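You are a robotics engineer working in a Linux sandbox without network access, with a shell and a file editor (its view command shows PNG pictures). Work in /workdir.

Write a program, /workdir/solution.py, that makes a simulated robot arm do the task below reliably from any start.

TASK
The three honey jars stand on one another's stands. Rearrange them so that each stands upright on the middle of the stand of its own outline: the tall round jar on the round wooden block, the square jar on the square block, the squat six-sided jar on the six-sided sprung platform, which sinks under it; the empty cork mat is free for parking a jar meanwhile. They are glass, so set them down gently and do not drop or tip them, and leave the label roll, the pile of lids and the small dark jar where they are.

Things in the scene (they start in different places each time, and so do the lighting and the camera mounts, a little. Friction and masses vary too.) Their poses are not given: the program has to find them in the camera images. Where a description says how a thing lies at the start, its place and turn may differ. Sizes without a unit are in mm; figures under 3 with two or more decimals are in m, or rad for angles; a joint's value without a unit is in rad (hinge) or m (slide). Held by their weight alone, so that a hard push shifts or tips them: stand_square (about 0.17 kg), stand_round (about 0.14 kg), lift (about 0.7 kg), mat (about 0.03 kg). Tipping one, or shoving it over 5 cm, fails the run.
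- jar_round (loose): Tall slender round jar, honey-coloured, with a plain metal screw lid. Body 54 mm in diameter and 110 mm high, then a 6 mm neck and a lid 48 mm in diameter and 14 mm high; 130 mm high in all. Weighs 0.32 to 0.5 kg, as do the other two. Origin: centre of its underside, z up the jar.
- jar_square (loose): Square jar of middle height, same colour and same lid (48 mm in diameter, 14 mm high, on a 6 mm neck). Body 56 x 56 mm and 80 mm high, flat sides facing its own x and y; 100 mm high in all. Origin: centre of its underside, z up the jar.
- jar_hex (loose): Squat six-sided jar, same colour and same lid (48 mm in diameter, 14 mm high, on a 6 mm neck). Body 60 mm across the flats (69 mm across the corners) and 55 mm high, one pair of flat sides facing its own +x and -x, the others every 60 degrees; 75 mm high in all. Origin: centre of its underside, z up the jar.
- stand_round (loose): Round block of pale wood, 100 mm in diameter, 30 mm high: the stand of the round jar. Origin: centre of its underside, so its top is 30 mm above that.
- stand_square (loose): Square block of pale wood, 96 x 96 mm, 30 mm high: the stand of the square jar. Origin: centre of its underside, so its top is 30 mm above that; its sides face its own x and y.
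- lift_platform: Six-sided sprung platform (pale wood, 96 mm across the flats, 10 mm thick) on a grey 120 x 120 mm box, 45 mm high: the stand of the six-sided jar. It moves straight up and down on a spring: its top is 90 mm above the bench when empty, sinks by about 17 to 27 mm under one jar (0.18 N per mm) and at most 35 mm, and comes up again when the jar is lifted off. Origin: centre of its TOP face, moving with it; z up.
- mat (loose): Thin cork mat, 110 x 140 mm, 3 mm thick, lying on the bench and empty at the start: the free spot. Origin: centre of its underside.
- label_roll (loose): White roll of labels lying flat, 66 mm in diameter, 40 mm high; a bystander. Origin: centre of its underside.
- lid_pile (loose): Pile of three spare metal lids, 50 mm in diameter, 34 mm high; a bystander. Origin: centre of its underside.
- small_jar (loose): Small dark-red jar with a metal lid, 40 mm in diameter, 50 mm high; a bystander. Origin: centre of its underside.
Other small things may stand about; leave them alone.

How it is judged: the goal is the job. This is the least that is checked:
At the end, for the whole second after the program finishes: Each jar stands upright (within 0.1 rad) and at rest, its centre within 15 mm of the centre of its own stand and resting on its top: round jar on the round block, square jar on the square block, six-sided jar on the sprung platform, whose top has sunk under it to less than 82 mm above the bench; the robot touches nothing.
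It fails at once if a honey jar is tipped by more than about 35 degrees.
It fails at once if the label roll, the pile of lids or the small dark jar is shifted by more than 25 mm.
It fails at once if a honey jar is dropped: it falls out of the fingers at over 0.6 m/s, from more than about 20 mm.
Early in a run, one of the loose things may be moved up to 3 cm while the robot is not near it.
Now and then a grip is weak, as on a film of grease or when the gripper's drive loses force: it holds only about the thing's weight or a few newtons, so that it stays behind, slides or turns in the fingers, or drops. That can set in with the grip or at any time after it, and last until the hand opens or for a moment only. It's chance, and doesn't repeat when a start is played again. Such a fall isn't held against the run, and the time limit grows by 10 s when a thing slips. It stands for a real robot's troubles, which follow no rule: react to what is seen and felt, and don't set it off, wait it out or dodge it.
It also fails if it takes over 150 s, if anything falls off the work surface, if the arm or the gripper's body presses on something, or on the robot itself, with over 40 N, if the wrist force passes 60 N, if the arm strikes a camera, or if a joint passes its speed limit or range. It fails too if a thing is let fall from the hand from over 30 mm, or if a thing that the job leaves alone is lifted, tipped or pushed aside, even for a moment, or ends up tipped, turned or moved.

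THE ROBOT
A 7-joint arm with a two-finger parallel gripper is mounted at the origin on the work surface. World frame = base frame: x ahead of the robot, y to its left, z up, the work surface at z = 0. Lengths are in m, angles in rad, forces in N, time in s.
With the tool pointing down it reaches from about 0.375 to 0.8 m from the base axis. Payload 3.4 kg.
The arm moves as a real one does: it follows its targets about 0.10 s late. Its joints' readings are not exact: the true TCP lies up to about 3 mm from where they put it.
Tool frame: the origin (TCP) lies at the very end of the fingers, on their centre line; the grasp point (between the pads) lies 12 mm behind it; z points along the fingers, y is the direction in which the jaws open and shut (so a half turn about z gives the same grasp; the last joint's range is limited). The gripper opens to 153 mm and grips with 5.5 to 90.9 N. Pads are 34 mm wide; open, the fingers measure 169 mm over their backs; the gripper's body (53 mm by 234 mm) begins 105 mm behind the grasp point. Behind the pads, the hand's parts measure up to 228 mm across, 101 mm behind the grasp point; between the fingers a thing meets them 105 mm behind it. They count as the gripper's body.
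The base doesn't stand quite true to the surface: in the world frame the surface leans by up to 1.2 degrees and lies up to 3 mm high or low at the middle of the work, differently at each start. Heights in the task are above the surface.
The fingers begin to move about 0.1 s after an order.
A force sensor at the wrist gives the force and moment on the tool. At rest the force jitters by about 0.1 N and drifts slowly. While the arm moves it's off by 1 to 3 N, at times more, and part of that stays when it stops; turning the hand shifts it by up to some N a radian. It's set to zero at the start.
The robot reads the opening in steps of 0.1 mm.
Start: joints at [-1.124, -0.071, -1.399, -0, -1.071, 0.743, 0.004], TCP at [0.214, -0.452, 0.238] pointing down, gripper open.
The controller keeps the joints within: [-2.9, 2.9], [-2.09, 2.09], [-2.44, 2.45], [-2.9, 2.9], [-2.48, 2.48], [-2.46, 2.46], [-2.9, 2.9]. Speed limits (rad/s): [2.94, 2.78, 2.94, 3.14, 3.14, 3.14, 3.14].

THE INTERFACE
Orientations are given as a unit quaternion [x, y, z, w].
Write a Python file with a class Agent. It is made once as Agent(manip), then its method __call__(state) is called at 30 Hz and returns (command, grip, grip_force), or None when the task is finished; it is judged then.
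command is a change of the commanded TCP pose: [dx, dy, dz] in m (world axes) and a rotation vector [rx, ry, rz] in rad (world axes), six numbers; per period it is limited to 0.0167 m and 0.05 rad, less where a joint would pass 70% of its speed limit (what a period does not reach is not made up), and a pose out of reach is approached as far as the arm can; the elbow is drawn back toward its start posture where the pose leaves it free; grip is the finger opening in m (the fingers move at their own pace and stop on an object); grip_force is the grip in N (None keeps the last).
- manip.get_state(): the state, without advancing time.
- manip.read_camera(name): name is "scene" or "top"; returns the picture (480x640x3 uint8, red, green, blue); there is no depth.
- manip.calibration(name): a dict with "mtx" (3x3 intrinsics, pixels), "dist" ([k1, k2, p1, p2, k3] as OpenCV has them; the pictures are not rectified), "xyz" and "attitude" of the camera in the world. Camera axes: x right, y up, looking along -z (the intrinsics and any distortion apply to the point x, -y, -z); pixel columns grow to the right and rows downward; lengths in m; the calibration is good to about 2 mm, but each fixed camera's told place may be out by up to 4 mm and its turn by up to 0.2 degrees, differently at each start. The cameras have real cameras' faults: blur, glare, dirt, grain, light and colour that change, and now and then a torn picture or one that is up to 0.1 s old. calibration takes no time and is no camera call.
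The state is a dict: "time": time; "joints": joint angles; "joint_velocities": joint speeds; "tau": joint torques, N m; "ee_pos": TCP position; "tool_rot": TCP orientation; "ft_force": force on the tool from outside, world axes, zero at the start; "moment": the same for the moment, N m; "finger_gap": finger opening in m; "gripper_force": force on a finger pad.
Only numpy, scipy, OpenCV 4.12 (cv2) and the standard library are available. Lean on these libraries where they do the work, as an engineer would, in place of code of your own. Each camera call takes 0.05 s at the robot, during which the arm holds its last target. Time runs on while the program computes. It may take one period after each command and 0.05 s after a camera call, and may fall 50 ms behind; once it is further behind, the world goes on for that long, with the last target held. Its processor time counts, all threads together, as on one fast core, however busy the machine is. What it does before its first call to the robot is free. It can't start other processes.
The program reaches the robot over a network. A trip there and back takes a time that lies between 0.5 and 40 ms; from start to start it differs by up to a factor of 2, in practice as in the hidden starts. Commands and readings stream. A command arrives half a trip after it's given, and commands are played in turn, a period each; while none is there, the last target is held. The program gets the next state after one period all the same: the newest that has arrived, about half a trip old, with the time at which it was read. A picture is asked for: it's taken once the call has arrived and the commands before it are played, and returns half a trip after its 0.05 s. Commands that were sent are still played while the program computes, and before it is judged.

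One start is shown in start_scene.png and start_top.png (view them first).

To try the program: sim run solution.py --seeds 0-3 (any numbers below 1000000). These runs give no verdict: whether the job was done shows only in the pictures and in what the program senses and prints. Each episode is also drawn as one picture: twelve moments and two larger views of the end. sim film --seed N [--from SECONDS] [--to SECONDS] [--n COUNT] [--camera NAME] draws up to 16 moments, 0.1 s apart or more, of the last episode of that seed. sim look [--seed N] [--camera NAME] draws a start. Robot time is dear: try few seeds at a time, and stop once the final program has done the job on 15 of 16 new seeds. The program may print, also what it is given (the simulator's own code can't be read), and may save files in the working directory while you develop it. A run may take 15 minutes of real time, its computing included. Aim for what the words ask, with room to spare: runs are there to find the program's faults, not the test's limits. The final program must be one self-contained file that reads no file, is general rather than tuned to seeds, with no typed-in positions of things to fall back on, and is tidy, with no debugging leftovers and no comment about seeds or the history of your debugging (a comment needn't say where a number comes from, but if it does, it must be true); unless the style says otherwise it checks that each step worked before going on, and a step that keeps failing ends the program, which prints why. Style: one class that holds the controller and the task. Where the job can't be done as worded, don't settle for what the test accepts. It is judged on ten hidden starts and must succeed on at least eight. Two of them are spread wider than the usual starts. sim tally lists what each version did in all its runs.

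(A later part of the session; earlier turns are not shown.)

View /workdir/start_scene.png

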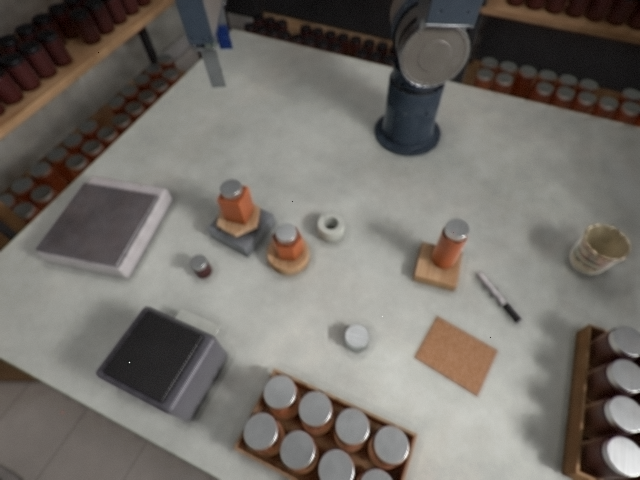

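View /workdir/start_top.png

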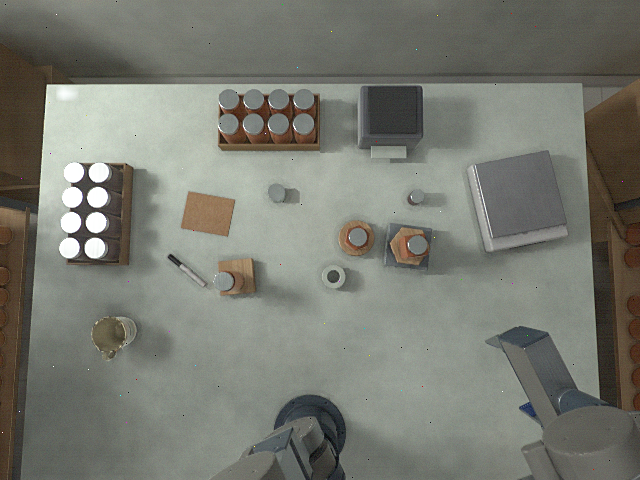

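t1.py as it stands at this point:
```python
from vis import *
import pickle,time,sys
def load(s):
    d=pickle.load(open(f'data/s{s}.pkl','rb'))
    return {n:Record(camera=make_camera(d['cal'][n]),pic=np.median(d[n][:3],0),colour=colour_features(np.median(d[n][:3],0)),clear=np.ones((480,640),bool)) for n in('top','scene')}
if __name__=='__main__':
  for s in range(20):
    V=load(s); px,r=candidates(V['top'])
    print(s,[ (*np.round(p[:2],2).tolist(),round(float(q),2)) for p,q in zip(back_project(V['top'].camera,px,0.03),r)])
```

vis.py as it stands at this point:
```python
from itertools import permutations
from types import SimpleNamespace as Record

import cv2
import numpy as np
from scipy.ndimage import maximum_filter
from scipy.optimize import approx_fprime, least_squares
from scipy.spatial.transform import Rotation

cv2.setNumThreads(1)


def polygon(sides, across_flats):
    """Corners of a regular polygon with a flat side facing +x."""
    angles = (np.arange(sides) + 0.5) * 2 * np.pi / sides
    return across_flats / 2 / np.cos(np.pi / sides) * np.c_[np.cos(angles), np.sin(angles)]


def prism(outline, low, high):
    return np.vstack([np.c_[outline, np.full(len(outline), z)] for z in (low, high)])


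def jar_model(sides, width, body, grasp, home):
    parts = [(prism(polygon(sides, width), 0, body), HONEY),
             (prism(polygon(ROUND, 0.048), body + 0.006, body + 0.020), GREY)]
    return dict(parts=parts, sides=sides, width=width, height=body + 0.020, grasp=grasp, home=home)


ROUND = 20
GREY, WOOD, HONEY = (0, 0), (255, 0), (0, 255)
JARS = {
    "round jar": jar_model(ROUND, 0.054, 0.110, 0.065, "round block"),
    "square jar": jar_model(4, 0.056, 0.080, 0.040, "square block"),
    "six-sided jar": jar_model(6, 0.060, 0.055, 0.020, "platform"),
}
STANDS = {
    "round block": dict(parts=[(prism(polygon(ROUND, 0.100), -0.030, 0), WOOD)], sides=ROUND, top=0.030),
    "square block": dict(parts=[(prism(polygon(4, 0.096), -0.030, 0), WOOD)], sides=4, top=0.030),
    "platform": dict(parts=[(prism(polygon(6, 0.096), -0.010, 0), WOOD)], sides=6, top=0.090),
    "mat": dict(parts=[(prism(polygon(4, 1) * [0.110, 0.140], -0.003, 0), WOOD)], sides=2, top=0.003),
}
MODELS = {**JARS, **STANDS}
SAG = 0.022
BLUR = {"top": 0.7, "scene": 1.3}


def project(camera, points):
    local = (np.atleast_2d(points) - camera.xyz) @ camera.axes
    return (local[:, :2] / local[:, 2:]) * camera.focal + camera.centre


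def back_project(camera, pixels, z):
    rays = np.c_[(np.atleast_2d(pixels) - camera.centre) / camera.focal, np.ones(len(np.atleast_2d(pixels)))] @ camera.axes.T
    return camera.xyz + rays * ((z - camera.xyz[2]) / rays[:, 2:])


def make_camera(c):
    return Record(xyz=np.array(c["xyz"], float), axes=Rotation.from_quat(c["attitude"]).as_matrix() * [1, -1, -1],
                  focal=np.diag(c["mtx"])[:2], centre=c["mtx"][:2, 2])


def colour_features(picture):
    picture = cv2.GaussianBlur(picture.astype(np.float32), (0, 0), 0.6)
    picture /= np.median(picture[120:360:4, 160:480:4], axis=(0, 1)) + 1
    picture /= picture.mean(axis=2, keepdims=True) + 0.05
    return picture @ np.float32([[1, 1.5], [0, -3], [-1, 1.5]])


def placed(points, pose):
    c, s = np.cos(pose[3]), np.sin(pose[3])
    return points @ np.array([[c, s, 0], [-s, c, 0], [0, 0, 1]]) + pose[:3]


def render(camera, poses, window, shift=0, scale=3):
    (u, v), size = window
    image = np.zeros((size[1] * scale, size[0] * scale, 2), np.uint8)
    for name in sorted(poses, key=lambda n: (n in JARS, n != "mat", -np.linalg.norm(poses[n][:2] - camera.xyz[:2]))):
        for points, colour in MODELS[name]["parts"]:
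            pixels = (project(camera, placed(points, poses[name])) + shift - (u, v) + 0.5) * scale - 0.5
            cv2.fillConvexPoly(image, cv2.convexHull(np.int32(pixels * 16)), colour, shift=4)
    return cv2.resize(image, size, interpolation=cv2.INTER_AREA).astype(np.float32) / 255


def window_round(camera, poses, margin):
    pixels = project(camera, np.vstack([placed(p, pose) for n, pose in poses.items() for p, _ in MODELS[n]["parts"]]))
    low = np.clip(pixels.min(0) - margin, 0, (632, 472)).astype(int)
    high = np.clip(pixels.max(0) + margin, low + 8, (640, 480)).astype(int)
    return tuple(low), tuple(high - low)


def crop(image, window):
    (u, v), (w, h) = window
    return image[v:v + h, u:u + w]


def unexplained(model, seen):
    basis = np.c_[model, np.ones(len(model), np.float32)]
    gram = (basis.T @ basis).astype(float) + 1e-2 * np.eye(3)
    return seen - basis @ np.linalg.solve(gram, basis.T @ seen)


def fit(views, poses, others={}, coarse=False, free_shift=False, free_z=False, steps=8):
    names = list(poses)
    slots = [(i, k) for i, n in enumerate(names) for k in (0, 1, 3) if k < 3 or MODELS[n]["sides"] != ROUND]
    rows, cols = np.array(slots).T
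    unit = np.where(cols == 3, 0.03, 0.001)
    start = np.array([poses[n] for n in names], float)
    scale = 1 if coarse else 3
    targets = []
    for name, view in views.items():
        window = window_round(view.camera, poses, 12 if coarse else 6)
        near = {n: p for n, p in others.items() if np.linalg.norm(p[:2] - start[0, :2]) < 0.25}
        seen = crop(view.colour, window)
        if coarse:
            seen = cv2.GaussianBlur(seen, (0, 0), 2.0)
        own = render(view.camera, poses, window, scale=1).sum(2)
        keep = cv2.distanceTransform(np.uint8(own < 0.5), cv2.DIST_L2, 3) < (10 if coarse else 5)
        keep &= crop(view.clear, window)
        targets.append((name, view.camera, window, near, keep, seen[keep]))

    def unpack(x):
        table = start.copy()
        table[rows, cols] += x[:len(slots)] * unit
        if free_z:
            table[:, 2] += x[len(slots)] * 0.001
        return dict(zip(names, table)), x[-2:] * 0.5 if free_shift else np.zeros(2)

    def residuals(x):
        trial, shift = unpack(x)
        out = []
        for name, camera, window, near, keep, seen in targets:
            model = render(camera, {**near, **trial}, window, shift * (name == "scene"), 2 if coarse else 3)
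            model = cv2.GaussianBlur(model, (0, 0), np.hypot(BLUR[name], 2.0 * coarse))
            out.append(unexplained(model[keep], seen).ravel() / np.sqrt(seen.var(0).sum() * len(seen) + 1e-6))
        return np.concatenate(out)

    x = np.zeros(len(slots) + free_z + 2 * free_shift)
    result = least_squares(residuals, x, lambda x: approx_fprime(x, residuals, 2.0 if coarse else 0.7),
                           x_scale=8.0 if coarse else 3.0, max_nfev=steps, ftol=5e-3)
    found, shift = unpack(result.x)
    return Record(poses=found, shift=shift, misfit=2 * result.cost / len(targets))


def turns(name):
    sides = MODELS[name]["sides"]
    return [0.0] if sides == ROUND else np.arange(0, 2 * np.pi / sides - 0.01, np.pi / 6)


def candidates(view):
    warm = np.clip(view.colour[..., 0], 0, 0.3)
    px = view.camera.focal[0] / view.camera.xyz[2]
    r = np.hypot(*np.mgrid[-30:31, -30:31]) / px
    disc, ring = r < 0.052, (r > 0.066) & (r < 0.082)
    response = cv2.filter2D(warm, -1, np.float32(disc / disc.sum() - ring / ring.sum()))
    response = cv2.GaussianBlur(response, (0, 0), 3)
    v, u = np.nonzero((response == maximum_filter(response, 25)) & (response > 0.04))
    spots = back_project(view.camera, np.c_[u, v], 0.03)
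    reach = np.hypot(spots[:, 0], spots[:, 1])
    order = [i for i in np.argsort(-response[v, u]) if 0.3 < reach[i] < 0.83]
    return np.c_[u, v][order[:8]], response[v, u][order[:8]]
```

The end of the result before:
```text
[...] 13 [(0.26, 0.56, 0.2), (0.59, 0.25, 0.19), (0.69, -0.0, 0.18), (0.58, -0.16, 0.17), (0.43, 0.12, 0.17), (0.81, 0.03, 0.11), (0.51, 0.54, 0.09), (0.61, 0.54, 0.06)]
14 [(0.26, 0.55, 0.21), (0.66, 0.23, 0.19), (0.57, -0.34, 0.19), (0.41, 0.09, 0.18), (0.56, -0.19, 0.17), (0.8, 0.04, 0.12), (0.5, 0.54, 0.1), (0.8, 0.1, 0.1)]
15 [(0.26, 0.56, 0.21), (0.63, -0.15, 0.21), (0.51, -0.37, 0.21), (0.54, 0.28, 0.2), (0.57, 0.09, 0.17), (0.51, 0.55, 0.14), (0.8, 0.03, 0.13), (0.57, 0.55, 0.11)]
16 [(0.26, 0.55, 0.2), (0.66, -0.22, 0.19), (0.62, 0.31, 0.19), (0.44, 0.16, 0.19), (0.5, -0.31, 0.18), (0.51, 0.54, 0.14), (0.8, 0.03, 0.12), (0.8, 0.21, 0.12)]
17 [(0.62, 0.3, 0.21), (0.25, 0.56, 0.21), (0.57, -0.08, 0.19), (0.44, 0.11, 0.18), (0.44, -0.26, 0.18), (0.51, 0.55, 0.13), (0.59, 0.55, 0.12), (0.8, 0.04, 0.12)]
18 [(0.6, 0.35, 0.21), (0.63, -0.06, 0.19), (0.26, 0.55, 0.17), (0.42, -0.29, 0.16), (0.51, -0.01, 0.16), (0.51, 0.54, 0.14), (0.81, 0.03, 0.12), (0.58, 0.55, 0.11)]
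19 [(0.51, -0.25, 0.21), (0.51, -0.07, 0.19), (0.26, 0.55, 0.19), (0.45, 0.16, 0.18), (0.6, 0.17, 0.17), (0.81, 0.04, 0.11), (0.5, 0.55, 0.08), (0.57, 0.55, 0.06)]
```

```bash
cd /workdir; python3 - <<'E'
s=open('vis.py').read()
s=s.replace("np.c_[u, v][order[:8]], response[v, u][order[:8]]","np.c_[u, v][order[:12]]")
s=s.replace("""    result = least_squares(""","""    if not steps:
        return Record(poses=poses, shift=np.zeros(2), misfit=np.sum(residuals(x) ** 2) / len(targets))
    result = least_squares(""")
s+='''

def best_turn(views, poses, name, others={}):
    trials = [{**poses, name: np.r_[poses[name][:3], yaw]} for yaw in turns(name)]
    return min(trials, key=lambda p: fit(views, p, others, steps=0).misfit) if len(trials) > 1 else poses


def fit_afresh(views, poses, others={}, **options):
    poses = fit(views, poses, others, coarse=True, steps=4, **options).poses
    for name in poses:
        poses = best_turn(views, poses, name, others)
    return fit(views, poses, others, **options)


def identify(views):
    top = views["top"].camera
    stacks = [("mat",)] + [(s, j) for j in JARS for s in STANDS if s not in ("mat", JARS[j]["home"])]
    found = {stack: [] for stack in stacks}
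    for pixel in candidates(views["top"]):
        guesses = {}
        for stack in stacks:
            z = STANDS[stack[0]]["top"] - SAG * (stack[0] == "platform")
            guesses[stack] = {name: np.r_[back_project(top, pixel, z)[0], 0] for name in stack}
        rough = {stack: fit(views, guesses[stack], coarse=True, steps=0).misfit for stack in stacks}
        print('   ',np.round(back_project(top,pixel,0.03)[0,:2],2),np.round(list(rough.values()),2),end=' ')
        for stack in stacks:
            if rough[stack] < min(0.5, min(rough.values()) + 0.15):
                found[stack].append(fit_afresh(views, guesses[stack], free_shift=True))
                print(stacks.index(stack),round(found[stack][-1].misfit,3),end=' | ')
        print()
    return found
'''
open('vis.py','w').write(s)
E
cat > t2.py <<'E'
from t1 import *
for s in [0,5,9,11,14,16,18]:
    V=load(s); t=time.process_time(); f=identify(V); print(s,time.process_time()-t)
print(list(f))
E
OMP_NUM_THREADS=1 python3 t2.py
```

```text
    [0.27 0.56] [0.74 0.55 0.44 0.58 0.43 0.66 0.68] 2 0.368 | 4 0.344 | 
    [ 0.42 -0.23] [0.83 0.28 0.14 0.36 0.19 0.47 0.49] 1 0.225 | 2 0.16 | 4 0.072 | 
    [ 0.42 -0.02] [0.57 0.62 0.76 0.62 0.77 0.62 0.62] 
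    [ 0.55 -0.09] [0.7  0.34 0.37 0.49 0.46 0.58 0.59] 1 0.086 | 2 0.239 | 4 0.369 | 
    [0.81 0.03] [0.9  0.87 0.85 0.93 0.94 0.93 0.93] 
    [0.55 0.16] [0.66 0.36 0.44 0.21 0.42 0.24 0.26] 1 0.455 | 3 0.296 | 5 0.177 | 6 0.252 | 
    [0.51 0.54] [0.85 0.71 0.7  0.68 0.69 0.69 0.69] 
    [0.46 0.65] [0.94 0.9  0.94 0.93 0.93 0.93 0.92] 
0 2.140757804
    [0.47 0.17] [0.48 0.64 0.77 0.59 0.76 0.62 0.63] 0 0.076 | 
    [0.26 0.56] [0.72 0.46 0.4  0.55 0.41 0.66 0.66] 1 0.36 | 2 0.44 | 4 0.371 | 
    [ 0.53 -0.07] [0.82 0.33 0.27 0.32 0.2  0.4  0.43] 1 0.292 | 2 0.214 | 3 0.112 | 4 0.109 | 
    [ 0.52 -0.22] [0.7  0.42 0.48 0.37 0.47 0.31 0.34] 1 0.339 | 3 0.19 | 5 0.082 | 6 0.146 | 
    [0.61 0.23] [0.68 0.26 0.53 0.43 0.51 0.52 0.5 ] 1 0.144 | 
    [0.8  0.03] [0.88 0.84 0.83 0.94 0.88 0.92 0.89] 
    [0.5  0.55] [0.87 0.74 0.73 0.7  0.7  0.7  0.7 ] 
5 2.4224961210000004
    [0.46 0.14] [0.39 0.56 0.72 0.55 0.71 0.58 0.53] 0 0.076 | 
    [0.47 0.1 ] [0.45 0.57 0.72 0.55 0.72 0.57 0.54] 0 0.076 | 
    [ 0.71 -0.07] [0.78 0.32 0.32 0.41 0.33 0.51 0.51] 1 0.267 | 2 0.199 | 3 0.287 | 4 0.138 | 
    [0.27 0.56] [0.75 0.47 0.42 0.55 0.43 0.64 0.65] 1 0.445 | 2 0.537 | 4 0.476 | 
    [0.65 0.22] [0.7  0.34 0.45 0.29 0.5  0.35 0.39] 1 0.427 | 3 0.31 | 5 0.251 | 6 0.31 | 
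    [ 0.4  -0.21] [0.7  0.16 0.36 0.4  0.41 0.48 0.45] 1 0.125 | 
    [0.81 0.03] [0.94 0.9  0.88 0.94 0.94 0.94 0.94] 
    [0.51 0.54] [0.9  0.78 0.77 0.74 0.76 0.73 0.76] 
    [0.81 0.1 ] [0.94 0.92 0.93 0.95 0.96 0.96 0.95] 
    [0.62 0.54] [0.97 0.86 0.85 0.85 0.88 0.87 0.87] 
    [0.51 0.66] [0.98 0.93 0.76 0.91 0.81 0.91 0.91] 
9 2.5867704529999997
    [ 0.34 -0.39] [0.84 0.15 0.19 0.31 0.22 0.45 0.45] 1 0.219 | 2 0.164 | 4 0.066 | 
    [ 0.67 -0.06] [0.65 0.36 0.46 0.3  0.43 0.28 0.3 ] 1 0.365 | 3 0.186 | 5 0.097 | 6 0.194 | 
    [ 0.52 -0.02] [0.58 0.38 0.58 0.39 0.6  0.42 0.43] 1 0.12 | 3 0.4 | 5 0.406 | 6 0.263 | 
    [0.55 0.16] [0.18 0.55 0.73 0.57 0.71 0.6  0.54] 0 0.081 | 
    [0.8  0.03] [0.92 0.85 0.86 0.94 0.93 0.92 0.9 ] 
    [0.8  0.21] [0.93 0.88 0.86 0.91 0.9  0.94 0.94] 
    [0.26 0.55] [0.72 0.45 0.4  0.46 0.42 0.58 0.58] 1 0.399 | 2 0.502 | 3 0.38 | 4 0.409 | 
    [0.8 0.1] [0.94 0.89 0.91 0.95 0.95 0.94 0.9 ] 
11 2.4069529120000013
    [0.26 0.55] [0.73 0.41 0.39 0.46 0.4  0.57 0.57] 1 0.374 | 2 0.483 | 3 0.366 | 4 0.419 | 
    [0.66 0.23] [0.42 0.64 0.74 0.68 0.72 0.71 0.67] 0 0.049 | 
    [ 0.57 -0.34] [0.76 0.34 0.4  0.3  0.47 0.37 0.4 ] 1 0.339 | 2 0.437 | 3 0.211 | 5 0.092 | 6 0.147 | 
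    [0.41 0.09] [0.82 0.23 0.22 0.3  0.1  0.41 0.43] 1 0.322 | 2 0.247 | 4 0.107 | 
    [ 0.56 -0.19] [0.69 0.22 0.41 0.43 0.46 0.51 0.5 ] 1 0.083 | 
    [0.8  0.04] [0.91 0.86 0.85 0.94 0.92 0.93 0.92] 
    [0.5  0.54] [0.89 0.77 0.74 0.71 0.75 0.66 0.7 ] 
    [0.8 0.1] [0.94 0.91 0.93 0.96 0.96 0.95 0.94] 
14 2.5001653899999994
    [0.26 0.55] [0.72 0.39 0.37 0.43 0.37 0.53 0.53] 1 0.437 | 2 0.563 | 3 0.392 | 4 0.483 | 
    [ 0.66 -0.22] [0.39 0.64 0.79 0.66 0.76 0.68 0.62] 0 0.063 | 
    [0.62 0.31] [0.75 0.29 0.28 0.32 0.22 0.42 0.44] 1 0.353 | 2 0.287 | 3 0.177 | 4 0.139 | 
    [0.44 0.16] [0.66 0.44 0.58 0.55 0.61 0.62 0.56] 1 0.107 | 
    [ 0.5  -0.31] [0.62 0.35 0.4  0.2  0.36 0.07 0.11] 3 0.223 | 5 0.102 | 6 0.167 | 
    [0.51 0.54] [0.88 0.71 0.78 0.71 0.78 0.72 0.72] 
    [0.8  0.03] [0.89 0.87 0.86 0.92 0.91 0.92 0.91] 
    [0.8  0.21] [0.93 0.88 0.87 0.89 0.89 0.94 0.93] 
    [0.81 0.1 ] [0.93 0.91 0.93 0.94 0.96 0.94 0.94] 
    [0.5  0.65] [0.94 0.86 0.87 0.85 0.88 0.86 0.86] 
    [0.44 0.63] [0.95 0.93 0.9  0.89 0.9  0.91 0.93] 
16 2.608676825
    [0.6  0.35] [0.85 0.43 0.22 0.53 0.35 0.62 0.63] 2 0.255 | 4 0.13 | 
    [ 0.63 -0.06] [0.34 0.6  0.78 0.64 0.74 0.67 0.63] 0 0.047 | 
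    [0.26 0.55] [0.73 0.4  0.4  0.47 0.41 0.58 0.58] 1 0.404 | 2 0.507 | 3 0.392 | 4 0.455 | 
    [ 0.42 -0.29] [0.76 0.34 0.46 0.36 0.4  0.41 0.42] 1 0.085 | 2 0.178 | 3 0.312 | 4 0.308 | 5 0.381 | 6 0.289 | 
    [ 0.51 -0.01] [0.75 0.39 0.4  0.23 0.38 0.11 0.16] 3 0.221 | 5 0.091 | 6 0.154 | 
    [0.51 0.54] [0.88 0.73 0.74 0.69 0.75 0.68 0.69] 
    [0.81 0.03] [0.91 0.86 0.85 0.94 0.91 0.93 0.91] 
    [0.58 0.55] [0.95 0.87 0.84 0.84 0.84 0.83 0.82] 
    [0.81 0.09] [0.93 0.89 0.91 0.94 0.95 0.94 0.93] 
    [0.5  0.66] [0.96 0.89 0.91 0.9  0.91 0.9  0.89] 
    [0.44 0.64] [0.97 0.94 0.86 0.9  0.86 0.91 0.94] 
18 2.4426265739999984
[('mat',), ('square block', 'round jar'), ('platform', 'round jar'), ('round block', 'square jar'), ('platform', 'square jar'), ('round block', 'six-sided jar'), ('square block', 'six-sided jar')]
```

```bash
cd /workdir; python3 - <<'E'
s=open('vis.py').read()
i=s.index('def identify')
s=s[:i]+'''def identify(views):
    top = views["top"].camera
    stacks = [("mat",)] + [(s, j) for j in JARS for s in STANDS if s not in ("mat", JARS[j]["home"])]
    found = {stack: [] for stack in stacks}
    for pixel in candidates(views["top"]):
        guesses = {}
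        for stack in stacks:
            z = STANDS[stack[0]]["top"] - SAG * (stack[0] == "platform")
            guesses[stack] = {name: np.r_[back_project(top, pixel, z)[0], 0] for name in stack}
        rough = {stack: fit(views, guesses[stack], coarse=True, steps=0).misfit for stack in stacks}
        for stack in stacks:
            if rough[stack] < min(0.7, min(rough.values()) + 0.2):
                found[stack].append(fit_afresh(views, guesses[stack], free_shift=True))
    layouts = []
    for order in permutations(list(STANDS)[:3]):
        for fits in product(*(found.get(stack, []) for stack in [("mat",), *zip(order, JARS)])):
            if pdist([next(iter(f.poses.values()))[:2] for f in fits]).min() > 0.08:
                layouts.append(fits)
    return min(layouts, key=lambda fits: sum(f.misfit + (np.linalg.norm(f.shift) / 30) ** 2 for f in fits), default=None)


def adjust(cameras, fits):
    names = [next(iter(f.poses)) for f in fits]
    points = np.array([f.poses[n][:3] for f, n in zip(fits, names)])
    seen = {"top": project(cameras["top"], points),
            "scene": project(cameras["scene"], points) + [f.shift for f in fits]}
    middle = points[:, :2].mean(0)

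    def unpack(x):
        moved = {name: Record(**{**vars(c), "xyz": c.xyz + 0.002 * d[:3],
                                 "axes": Rotation.from_rotvec(0.0015 * d[3:]).as_matrix() @ c.axes})
                 for (name, c), d in zip(cameras.items(), x[:12].reshape(2, 6))}
        slope = 0.009 * x[12:14]
        bench = np.r_[slope, 0.002 * x[14] - slope @ middle]
        spots = points + np.c_[0.05 * x[16:].reshape(-1, 2), 0.003 * x[15] * np.equal(names, "platform")]
        spots[:, 2] += spots[:, :2] @ slope + bench[2]
        return moved, bench, spots

    def residuals(x):
        moved, _, spots = unpack(x)
        return np.r_[x, np.ravel([project(moved[name], spots) - seen[name] for name in seen]) / 0.4]

    r=least_squares(residuals, np.zeros(24))
    moved, bench, spots = unpack(r.x)
    poses = {n: p + np.r_[d, 0] for f, d in zip(fits, spots - points) for n, p in f.poses.items()}
    print('adj',np.round(r.x[:16],1),np.round(np.abs(r.fun[24:]).max()*.4,2))
    return moved, bench, poses
'''
s=s.replace("import permutations","import permutations, product").replace("from scipy.spatial.transform","from scipy.spatial.distance import pdist\nfrom scipy.spatial.transform")
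open('vis.py','w').write(s)
E
cat > t2.py <<'E'
from t1 import *
def overlay(V,poses):
    out=[]
    for name in JARS:
      for n,v in V.items():
        c=project(v.camera,poses[name][:3]+[0,0,0.04])[0].astype(int)
        im=cv2.resize(np.clip(v.pic*140/np.median(v.pic),0,255).astype(np.uint8)[...,::-1],None,fx=3,fy=3,interpolation=cv2.INTER_CUBIC)
        for m,p in poses.items():
            for pts,col in MODELS[m]['parts']:
                px=(project(v.camera,placed(pts,p))+.5)*3-.5
                cv2.polylines(im,[cv2.convexHull(np.int32(px*16))],True,(0,255,0) if m in JARS else (255,0,0),1,cv2.LINE_AA,4)
        im=cv2.copyMakeBorder(im,200,200,200,200,0)
        out.append(im[c[1]*3+200-110:c[1]*3+200+110,c[0]*3+200-110:c[0]*3+200+110])
    return np.hstack(out)
if __name__=='__main__':
  rows=[]
  for s in range(20):
    V=load(s); t=time.process_time(); f=identify(V)
    print(s,round(time.process_time()-t,1),[(list(x.poses)[0][:6],round(x.misfit,2),np.round(x.shift,1).tolist()) for x in f])
    cams,bench,poses=adjust({n:v.camera for n,v in V.items()},f)
    for n in V: V[n].camera=cams[n]
    for x in f:
        r=fit_afresh(V,{n:poses[n] for n in x.poses},{n:p for n,p in poses.items() if n not in x.poses}); 
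        print('   ',round(r.misfit,2),[np.round((r.poses[n]-poses[n])[[0,1,3]]*[1e3,1e3,57],1).tolist() for n in r.poses],end='')
        poses.update(r.poses)
    print()
    if s in(0,5,9,11,14,16,18): rows.append(overlay(V,poses))
  cv2.imwrite('pics/ov.png',np.vstack(rows))
E
OMP_NUM_THREADS=1 python3 t2.py
(cat vis.py; cat <<'E'
import pickle
class Agent:
    def __init__(s,m):
        s.m=m; s.g=s.run(); s.log=[]; s.grip=0.1; s.f=40; s.tag=''
    def __call__(s,st):
        s.st=st
        try: c=next(s.g)
        except StopIteration:
            pickle.dump(s.log,open('/workdir/data/exp.log','wb')); return None
        s.log.append((st,s.p.copy(),s.tag,s.grip))
        return c,s.grip,s.f
    def step(s,p,R):
        c=np.r_[p-s.p,(R*s.R.inv()).as_rotvec()]; s.p=p; s.R=R; return c
    def move(s,p,yaw,T,tag=''):
        s.tag=tag
        p0,R0=s.p,s.R; R=Rotation.from_euler('xz',[np.pi,yaw]); d=(R*R0.inv()).as_rotvec()
        for u in np.linspace(0,1,int(T*30)):
            k=u**3*(10-15*u+6*u*u)
            yield s.step(p0+k*(np.array(p)-p0),Rotation.from_rotvec(k*d)*R0)
    def wait(s,T,tag=''):
        s.tag=tag
        for _ in range(int(T*30)): yield np.zeros(6)
    def run(s):
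        s.p=s.st['ee_pos'].copy(); s.R=Rotation.from_quat(s.st['tool_rot'])
        V={}
        for n in('top','scene'):
            pic=np.median([s.m.read_camera(n) for _ in range(3)],0)
            V[n]=Record(camera=make_camera(s.m.calibration(n)),colour=colour_features(pic),clear=np.ones((480,640),bool))
        f=identify(V); cams,bench,P=adjust({n:v.camera for n,v in V.items()},f); print(P)
        yield np.zeros(6)
        print(s.st['time'])
        j=P['square jar']; yaw=(j[3]-np.pi+np.pi/4)%(np.pi/2)+np.pi-np.pi/4
        g=j[:3]+[0,0,0.04]
        yield from s.move([*g[:2],0.24],yaw,3,'go')
        yield from s.wait(.5)
        pickle.dump((s.st,{n:s.m.read_camera(n) for n in V},cams,P),open('/workdir/data/hover.pkl','wb'))
        yield from s.move(g,yaw,2,'down')
        yield from s.wait(.5)
        s.tag='close'
        for w in np.arange(0.1,0.04,-0.001):
            s.grip=w; yield np.zeros(6)
        yield from s.wait(.5)
        pickle.dump((s.st,{n:s.m.read_camera(n) for n in V},cams,P),open('/workdir/data/grip.pkl','wb'))
        yield from s.move(g+[0,0,.05],yaw,2,'lift')
        yield from s.wait(.6)
        yield from s.move(g+[0.03,0,.09],yaw,1.5,'side')
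        yield from s.move(g+[0,0,.05],yaw,1.5,'back')
        yield from s.wait(.6)
        s.tag='lower'; f0=s.st['ft_force'][2]
        while s.st['ft_force'][2]-f0<10 and s.p[2]>g[2]-0.03:
            yield s.step(s.p-[0,0,0.0006],s.R)
        yield from s.wait(.6)
        yield from s.move(g,yaw,1,'rise')
        yield from s.wait(.6)
        s.grip=0.1
        yield from s.wait(1,'open')
        yield from s.move([*g[:2],0.24],yaw,1.5,'up')
E
) > exp.py; sim run exp.py --seeds 3
```

View /workdir/pics/ov.png

```text
0 4.3 [('mat', np.float64(0.13), [0.4, -3.9]), ('square', np.float64(0.09), [1.5, -3.8]), ('platfo', np.float64(0.07), [1.3, -3.6]), ('round ', np.float64(0.18), [0.4, -5.5])]
adj [-1.4 -0.3 -0.5 -0.4  1.3  0.1  1.4  0.3 -0.4  0.2 -0.9  0.   0.1  0.6
  0.8  0.3] 0.27
    0.13 [[0.2, -0.0, 0.6]]    0.09 [[0.1, -0.5, -0.1], [0.4, -0.4, 0.0]]    0.07 [[0.1, -0.2, -0.2], [0.3, -0.2, -1.6]]    0.19 [[0.6, 0.4, 0.0], [0.2, 0.1, 8.6]]
1 3.5 [('mat', np.float64(0.05), [-3.7, 1.6]), ('square', np.float64(0.07), [-2.1, 0.7]), ('platfo', np.float64(0.07), [-3.3, 1.4]), ('round ', np.float64(0.08), [-3.0, 0.6])]
adj [ 0.5 -0.8 -0.2 -0.7 -0.5 -0.4 -0.6  0.9  0.5  0.4  0.5 -0.1  0.1 -0.5
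 -0.3 -0.3] 0.24
    0.06 [[-0.0, -0.0, -0.3]]    0.08 [[0.2, -0.6, 0.1], [0.1, -0.2, 0.0]]    0.07 [[-0.1, 0.6, 1.0], [-0.5, 0.4, -1.8]]    0.09 [[0.3, 0.0, 0.0], [0.2, 0.3, -4.5]]
2 2.7 [('mat', np.float64(0.11), [2.6, 0.4]), ('square', np.float64(0.13), [3.0, -2.1]), ('platfo', np.float64(0.16), [1.8, -1.2]), ('round ', np.float64(0.16), [1.0, -5.4])]
adj [-1.1  0.4 -1.   0.1  1.1  0.4  1.1 -0.4  0.8 -0.5 -0.4 -0.1  0.4  1.8
  0.2 -0.6] 0.35
    0.1 [[-0.2, -0.0, -0.2]]    0.13 [[-0.0, -0.6, -0.3], [0.6, -0.3, 0.0]]    0.16 [[-0.3, -0.2, -0.0], [-0.1, -0.1, -2.1]]    0.16 [[0.1, 0.1, 0.0], [-0.1, 0.0, -27.5]]
3 3.1 [('mat', np.float64(0.07), [0.6, 1.9]), ('square', np.float64(0.09), [1.7, 0.8]), ('platfo', np.float64(0.13), [0.7, 0.6]), ('round ', np.float64(0.13), [1.6, -2.1])]
adj [-0.2  0.4 -0.5  0.2  0.3  0.5  0.2 -0.4  0.7 -0.5  0.2 -0.3  1.2  1.5
 -0.2 -0.4] 0.39
    0.06 [[-0.1, 0.1, -0.2]]    0.09 [[0.1, -0.7, 0.1], [-0.1, -0.5, 0.0]]    0.13 [[-0.2, 0.0, -0.6], [-0.3, -0.1, -1.5]]    0.13 [[0.4, 0.3, 0.0], [0.7, 0.1, 1.5]]
4 2.2 [('mat', np.float64(0.05), [0.5, 0.2]), ('square', np.float64(0.08), [0.4, -0.6]), ('platfo', np.float64(0.11), [0.5, -2.4]), ('round ', np.float64(0.09), [1.6, -1.8])]
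adj [-0.3  0.2  0.3  0.2  0.1  0.3  0.3 -0.2 -0.7 -0.1 -0.4 -0.2 -0.7  0.6
  0.4  0.9] 0.48
    0.06 [[0.0, 0.4, 0.4]]    0.08 [[-0.9, -0.1, -1.7], [-0.2, -0.3, 0.0]]    0.11 [[0.2, 0.3, 0.7], [0.4, 0.3, 0.9]]    0.1 [[0.1, -0.3, 0.0], [0.8, -0.3, -1.8]]
5 3.2 [('mat', np.float64(0.08), [-0.5, -0.6]), ('square', np.float64(0.14), [-0.9, -1.8]), ('platfo', np.float64(0.11), [-0.6, 1.3]), ('round ', np.float64(0.08), [-0.9, 1.1])]
adj [-0.  -0.2 -0.2 -0.3  0.1  0.3  0.   0.2  0.3 -0.   0.1 -0.4  0.3  1.4
 -0.1 -0.8] 0.25
    0.07 [[-0.1, 0.1, -0.0]]    0.15 [[0.6, 0.1, 0.4], [0.4, 0.3, 0.0]]    0.11 [[-0.2, -0.2, -0.2], [0.0, -0.2, 1.8]]    0.08 [[-0.0, 0.0, 0.0], [-0.0, -0.0, -1.9]]
6 3.2 [('mat', np.float64(0.1), [-0.2, 1.1]), ('square', np.float64(0.11), [0.3, 0.8]), ('platfo', np.float64(0.09), [-0.1, 1.9]), ('round ', np.float64(0.12), [0.3, 0.3])]
adj [ 0.2  0.2  0.1  0.1 -0.2  0.2 -0.2 -0.2  0.1 -0.1  0.1 -0.2 -0.2  0.5
 -0.2 -0.6] 0.15
    0.1 [[0.2, 0.2, -0.1]]    0.11 [[0.2, -0.2, 0.1], [0.0, 0.1, 0.0]]    0.09 [[0.1, -0.2, 0.6], [-0.4, -0.0, 1.0]]    0.12 [[-0.1, 0.0, 0.0], [0.1, -0.1, -2.8]]
7 3.1 [('mat', np.float64(0.06), [1.5, -1.4]), ('square', np.float64(0.09), [1.7, -0.7]), ('platfo', np.float64(0.13), [0.8, -0.3]), ('round ', np.float64(0.13), [1.6, -0.0])]
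adj [-0.3  0.3 -0.   0.3  0.3  0.1  0.3 -0.3 -0.1 -0.3 -0.3  0.1  0.1  0.6
  0.1 -0.1] 0.24
    0.06 [[0.2, -0.1, -0.1]]    0.09 [[0.2, -0.5, 0.1], [0.2, -0.4, 0.0]]    0.12 [[-0.1, 0.4, 0.2], [0.0, 0.2, -0.6]]    0.12 [[0.2, -0.5, 0.0], [-0.0, -0.3, 0.2]]
8 4.1 [('mat', np.float64(0.05), [-0.3, 0.7]), ('square', np.float64(0.11), [-0.3, 1.6]), ('platfo', np.float64(0.1), [0.7, 1.3]), ('round ', np.float64(0.12), [-0.2, 0.4])]
adj [ 0.2  0.1 -0.2 -0.  -0.1  0.1 -0.2 -0.1  0.5  0.   0.3 -0.1  0.5 -0.2
 -0.3 -0.3] 0.33
    0.05 [[0.1, 0.9, 0.1]]    0.11 [[-0.5, -0.2, 0.2], [-0.7, -0.1, 0.0]]    0.12 [[0.1, -0.6, 0.3], [0.2, -0.6, -82.4]]    0.12 [[-0.1, -0.0, 0.0], [0.3, 0.0, 0.4]]
9 3.4 [('mat', np.float64(0.08), [1.6, -1.8]), ('square', np.float64(0.12), [2.5, -1.9]), ('platfo', np.float64(0.14), [2.1, -2.2]), ('round ', np.float64(0.25), [2.1, -3.4])]
adj [-1.   0.3 -0.3  0.2  0.9 -0.1  1.  -0.3 -0.2 -0.1 -0.6  0.4  0.1  0.2
  0.5 -0.3] 0.28
    0.08 [[-0.2, 0.0, -0.3]]    0.13 [[0.6, -0.7, 0.6], [0.7, -0.0, 0.0]]    0.14 [[-0.1, 0.1, -0.9], [-0.0, 0.0, -3.2]]    0.26 [[0.8, 0.5, 0.0], [0.6, 0.4, -2.6]]
10 3.9 [('mat', np.float64(0.03), [1.3, 0.8]), ('square', np.float64(0.09), [1.9, 1.1]), ('platfo', np.float64(0.09), [1.0, -0.3]), ('round ', np.float64(0.08), [1.0, 0.5])]
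adj [-0.   0.5 -0.1  0.4  0.   0.2  0.  -0.5  0.2 -0.3 -0.   0.  -0.4  0.1
 -0.1  0.7] 0.33
    0.03 [[-0.1, 0.0, -0.0]]    0.09 [[-0.0, -0.7, -0.2], [-0.3, -0.7, 0.0]]    0.09 [[0.4, 0.4, -0.1], [0.3, 0.2, -0.6]]    0.08 [[-0.1, 0.1, 0.0], [0.1, 0.3, -1.4]]
11 3.7 [('mat', np.float64(0.08), [-1.0, 1.4]), ('square', np.float64(0.12), [-0.8, 1.3]), ('platfo', np.float64(0.07), [-0.4, 1.9]), ('round ', np.float64(0.1), [-0.7, 0.1])]
adj [ 0.3 -0.2 -0.2 -0.1 -0.3 -0.2 -0.3  0.2  0.5 -0.1  0.5  0.1  0.8 -0.
 -0.3 -0.6] 0.28
    0.08 [[-0.4, 0.0, -0.2]]    0.12 [[-0.1, 0.3, 0.1], [-0.3, -0.1, 0.0]]    0.06 [[-0.1, 0.1, 0.2], [-0.3, -0.2, 0.6]]    0.1 [[0.6, 0.5, 0.0], [0.1, 0.2, -1.3]]
12 2.4 [('mat', np.float64(0.03), [-0.5, -0.7]), ('square', np.float64(0.08), [-1.0, 0.0]), ('platfo', np.float64(0.1), [-0.3, 1.0]), ('round ', np.float64(0.1), [-1.4, -0.6])]
adj [-0.  -0.3 -0.3 -0.3  0.1 -0.2  0.   0.3  0.5  0.1  0.2  0.1  0.5  0.2
 -0.1 -0.6] 0.17
    0.02 [[0.1, 0.2, -0.1]]    0.08 [[0.1, 0.2, -0.1], [-0.3, 0.2, 0.0]]    0.09 [[0.1, -0.3, -0.7], [-0.2, -0.4, -2.5]]    0.09 [[0.1, 0.2, 0.0], [-0.1, -0.1, -2.4]]
13 2.5 [('mat', np.float64(0.08), [-0.1, -2.2]), ('square', np.float64(0.12), [1.6, -1.7]), ('platfo', np.float64(0.1), [0.5, -3.8]), ('round ', np.float64(0.14), [0.1, -2.4])]
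adj [-0.8 -0.2 -0.4 -0.1  0.7 -0.1  0.8  0.2  0.   0.  -0.4  0.2 -0.2  0.1
  0.4  1. ] 0.4
    0.08 [[-0.2, 0.2, -0.2]]    0.13 [[0.2, -0.8, 0.1], [0.1, -0.5, 0.0]]    0.11 [[0.1, 0.3, -0.3], [0.2, 0.2, -0.4]]    0.14 [[0.4, 0.4, 0.0], [0.5, 0.2, 2.5]]
14 3.7 [('mat', np.float64(0.05), [-0.7, 0.8]), ('square', np.float64(0.08), [0.1, -0.0]), ('platfo', np.float64(0.11), [-1.3, 1.4]), ('round ', np.float64(0.09), [0.4, -0.4])]
adj [ 0.  -0.2 -0.4 -0.1  0.  -0.2 -0.   0.2  0.6  0.   0.2  0.1  0.2 -0.9
 -0.2 -0.6] 0.31
    0.04 [[-0.2, -0.0, 0.0]]    0.08 [[0.4, -0.1, -0.0], [0.2, -0.1, 0.0]]    0.11 [[-0.4, 0.6, -0.4], [-0.5, 0.6, 1.0]]    0.09 [[0.1, -0.1, 0.0], [0.2, -0.2, -6.6]]
15 4.1 [('mat', np.float64(0.06), [-1.2, -0.4]), ('square', np.float64(0.08), [0.5, 0.3]), ('platfo', np.float64(0.12), [1.2, 1.9]), ('round ', np.float64(0.1), [-0.8, -0.9])]
adj [-0.2 -0.2 -0.9 -0.1  0.3 -0.2  0.2  0.2  1.3 -0.2  0.3  0.2  0.2  0.7
 -0.3 -0.8] 0.36
    0.06 [[-0.3, 0.0, -0.1]]    0.08 [[-0.2, 0.3, 0.3], [0.1, -0.3, 0.0]]    0.12 [[0.3, -0.5, 1.4], [-0.2, -0.5, -0.0]]    0.1 [[-0.1, 0.7, 0.0], [0.2, 0.5, -1.3]]
16 2.5 [('mat', np.float64(0.06), [2.3, 2.0]), ('square', np.float64(0.11), [1.7, 1.8]), ('platfo', np.float64(0.14), [2.2, 3.0]), ('round ', np.float64(0.1), [2.6, 1.1])]
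adj [ 0.1  0.8 -0.3  0.8 -0.1 -0.1 -0.1 -0.8  0.8 -0.6  0.3  0.4 -0.4 -0.3
 -0.5 -0.4] 0.24
    0.07 [[-0.1, -0.0, 0.2]]    0.11 [[-0.0, 0.4, 0.0], [-0.1, 0.2, 0.0]]    0.14 [[-0.0, -0.1, -0.1], [-0.4, -0.5, -0.5]]    0.11 [[0.5, -0.1, 0.0], [0.5, -0.4, -2.6]]
17 3.4 [('mat', np.float64(0.04), [-3.2, 2.2]), ('square', np.float64(0.11), [-3.9, 0.4]), ('platfo', np.float64(0.11), [-2.8, -0.6]), ('round ', np.float64(0.08), [-2.5, 2.3])]
adj [ 0.7 -0.8 -0.3 -0.8 -0.6  0.  -0.7  0.8  0.6  0.3  0.6 -0.4 -0.4  1.3
 -0.3  1.4] 0.32
    0.04 [[-0.2, 0.0, -0.0]]    0.12 [[-0.1, 0.3, 0.2], [-0.2, 0.4, 0.0]]    0.11 [[0.5, 0.2, -0.8], [0.5, 0.2, 1.2]]    0.08 [[0.0, -0.3, 0.0], [-0.2, -0.3, -0.5]]
18 3.2 [('mat', np.float64(0.05), [-0.1, 0.1]), ('square', np.float64(0.08), [0.5, 1.2]), ('platfo', np.float64(0.13), [-0.4, -0.6]), ('round ', np.float64(0.09), [-0.2, -0.3])]
adj [-0.1 -0.1 -0.3 -0.   0.1 -0.1  0.1  0.1  0.4 -0.2  0.2  0.1  0.3  0.8
 -0.1 -0.2] 0.26
    0.05 [[-0.0, -0.1, 0.4]]    0.08 [[-0.1, -0.5, 0.7], [-0.1, -0.4, 0.0]]    0.13 [[-0.2, 0.1, -0.7], [-0.1, 0.4, -0.3]]    0.09 [[0.4, 0.3, 0.0], [0.2, 0.2, 2.2]]
19 3.4 [('mat', np.float64(0.06), [0.3, -1.4]), ('square', np.float64(0.08), [1.0, -1.4]), ('platfo', np.float64(0.1), [0.1, -2.4]), ('round ', np.float64(0.1), [-0.2, -3.9])]
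adj [-0.8 -0.2 -0.5 -0.2  0.8  0.   0.8  0.2  0.1 -0.  -0.4 -0.   0.4  0.9
  0.4  0. ] 0.3
    0.06 [[0.0, 0.1, 0.5]]    0.07 [[-0.1, -0.3, -0.0], [0.2, -0.4, 0.0]]    0.1 [[0.0, -0.1, 0.3], [0.3, -0.0, 1.1]]    0.11 [[0.2, 0.3, 0.0], [0.6, 0.3, 0.6]]
seed 3: ran (28.44 s, 3.32 s of it while the program computed)
  peaks (forces smoothed over 0.04 s; joint_speed as a share of its limit): {'wrist_N': 29.01, 'joint_speed': 0.35}
  printed:
    adj [-0.2  0.3 -0.5  0.2  0.3  0.4  0.2 -0.3  0.7 -0.5  0.3 -0.2  1.2  1.5
     -0.2 -0.3] 0.39
    {'mat': array([ 0.3631799 , -0.22210206, -0.00202689,  0.6783199 ]), 'square block': array([ 0.5138083 , -0.05549958,  0.02893688,  0.07336243]), 'round jar': array([ 0.50989247, -0.0564145 ,  0.02893688,  0.        ]), 'platform': array([0.44645959, 0.10008281, 0.06737394, 0.71853793]), 'square jar': array([0.44397178, 0.10764006, 0.06737394, 1.25821148]), 'round block': array([0.68008408, 0.20294694, 0.03433785, 0.        ]), 'six-sided jar': array([ 0.68232855,  0.19588166,  0.03433785, -0.03091714])}
    3.75
seed 3 drawn, picture: /workdir/pics/film_21_3.png
1 run
/workdir/vis.py:135: RuntimeWarning: Degrees of freedom <= 0 for slice
  out.append(unexplained(model[keep], seen).ravel() / np.sqrt(seen.var(0).sum() * len(seen) + 1e-6))
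numpy/_core/_methods.py:180: RuntimeWarning: invalid value encountered in divide
  arrmean = um.true_divide(arrmean, div, out=arrmean,
numpy/_core/_methods.py:211: RuntimeWarning: invalid value encountered in divide
  ret = um.true_divide(
```

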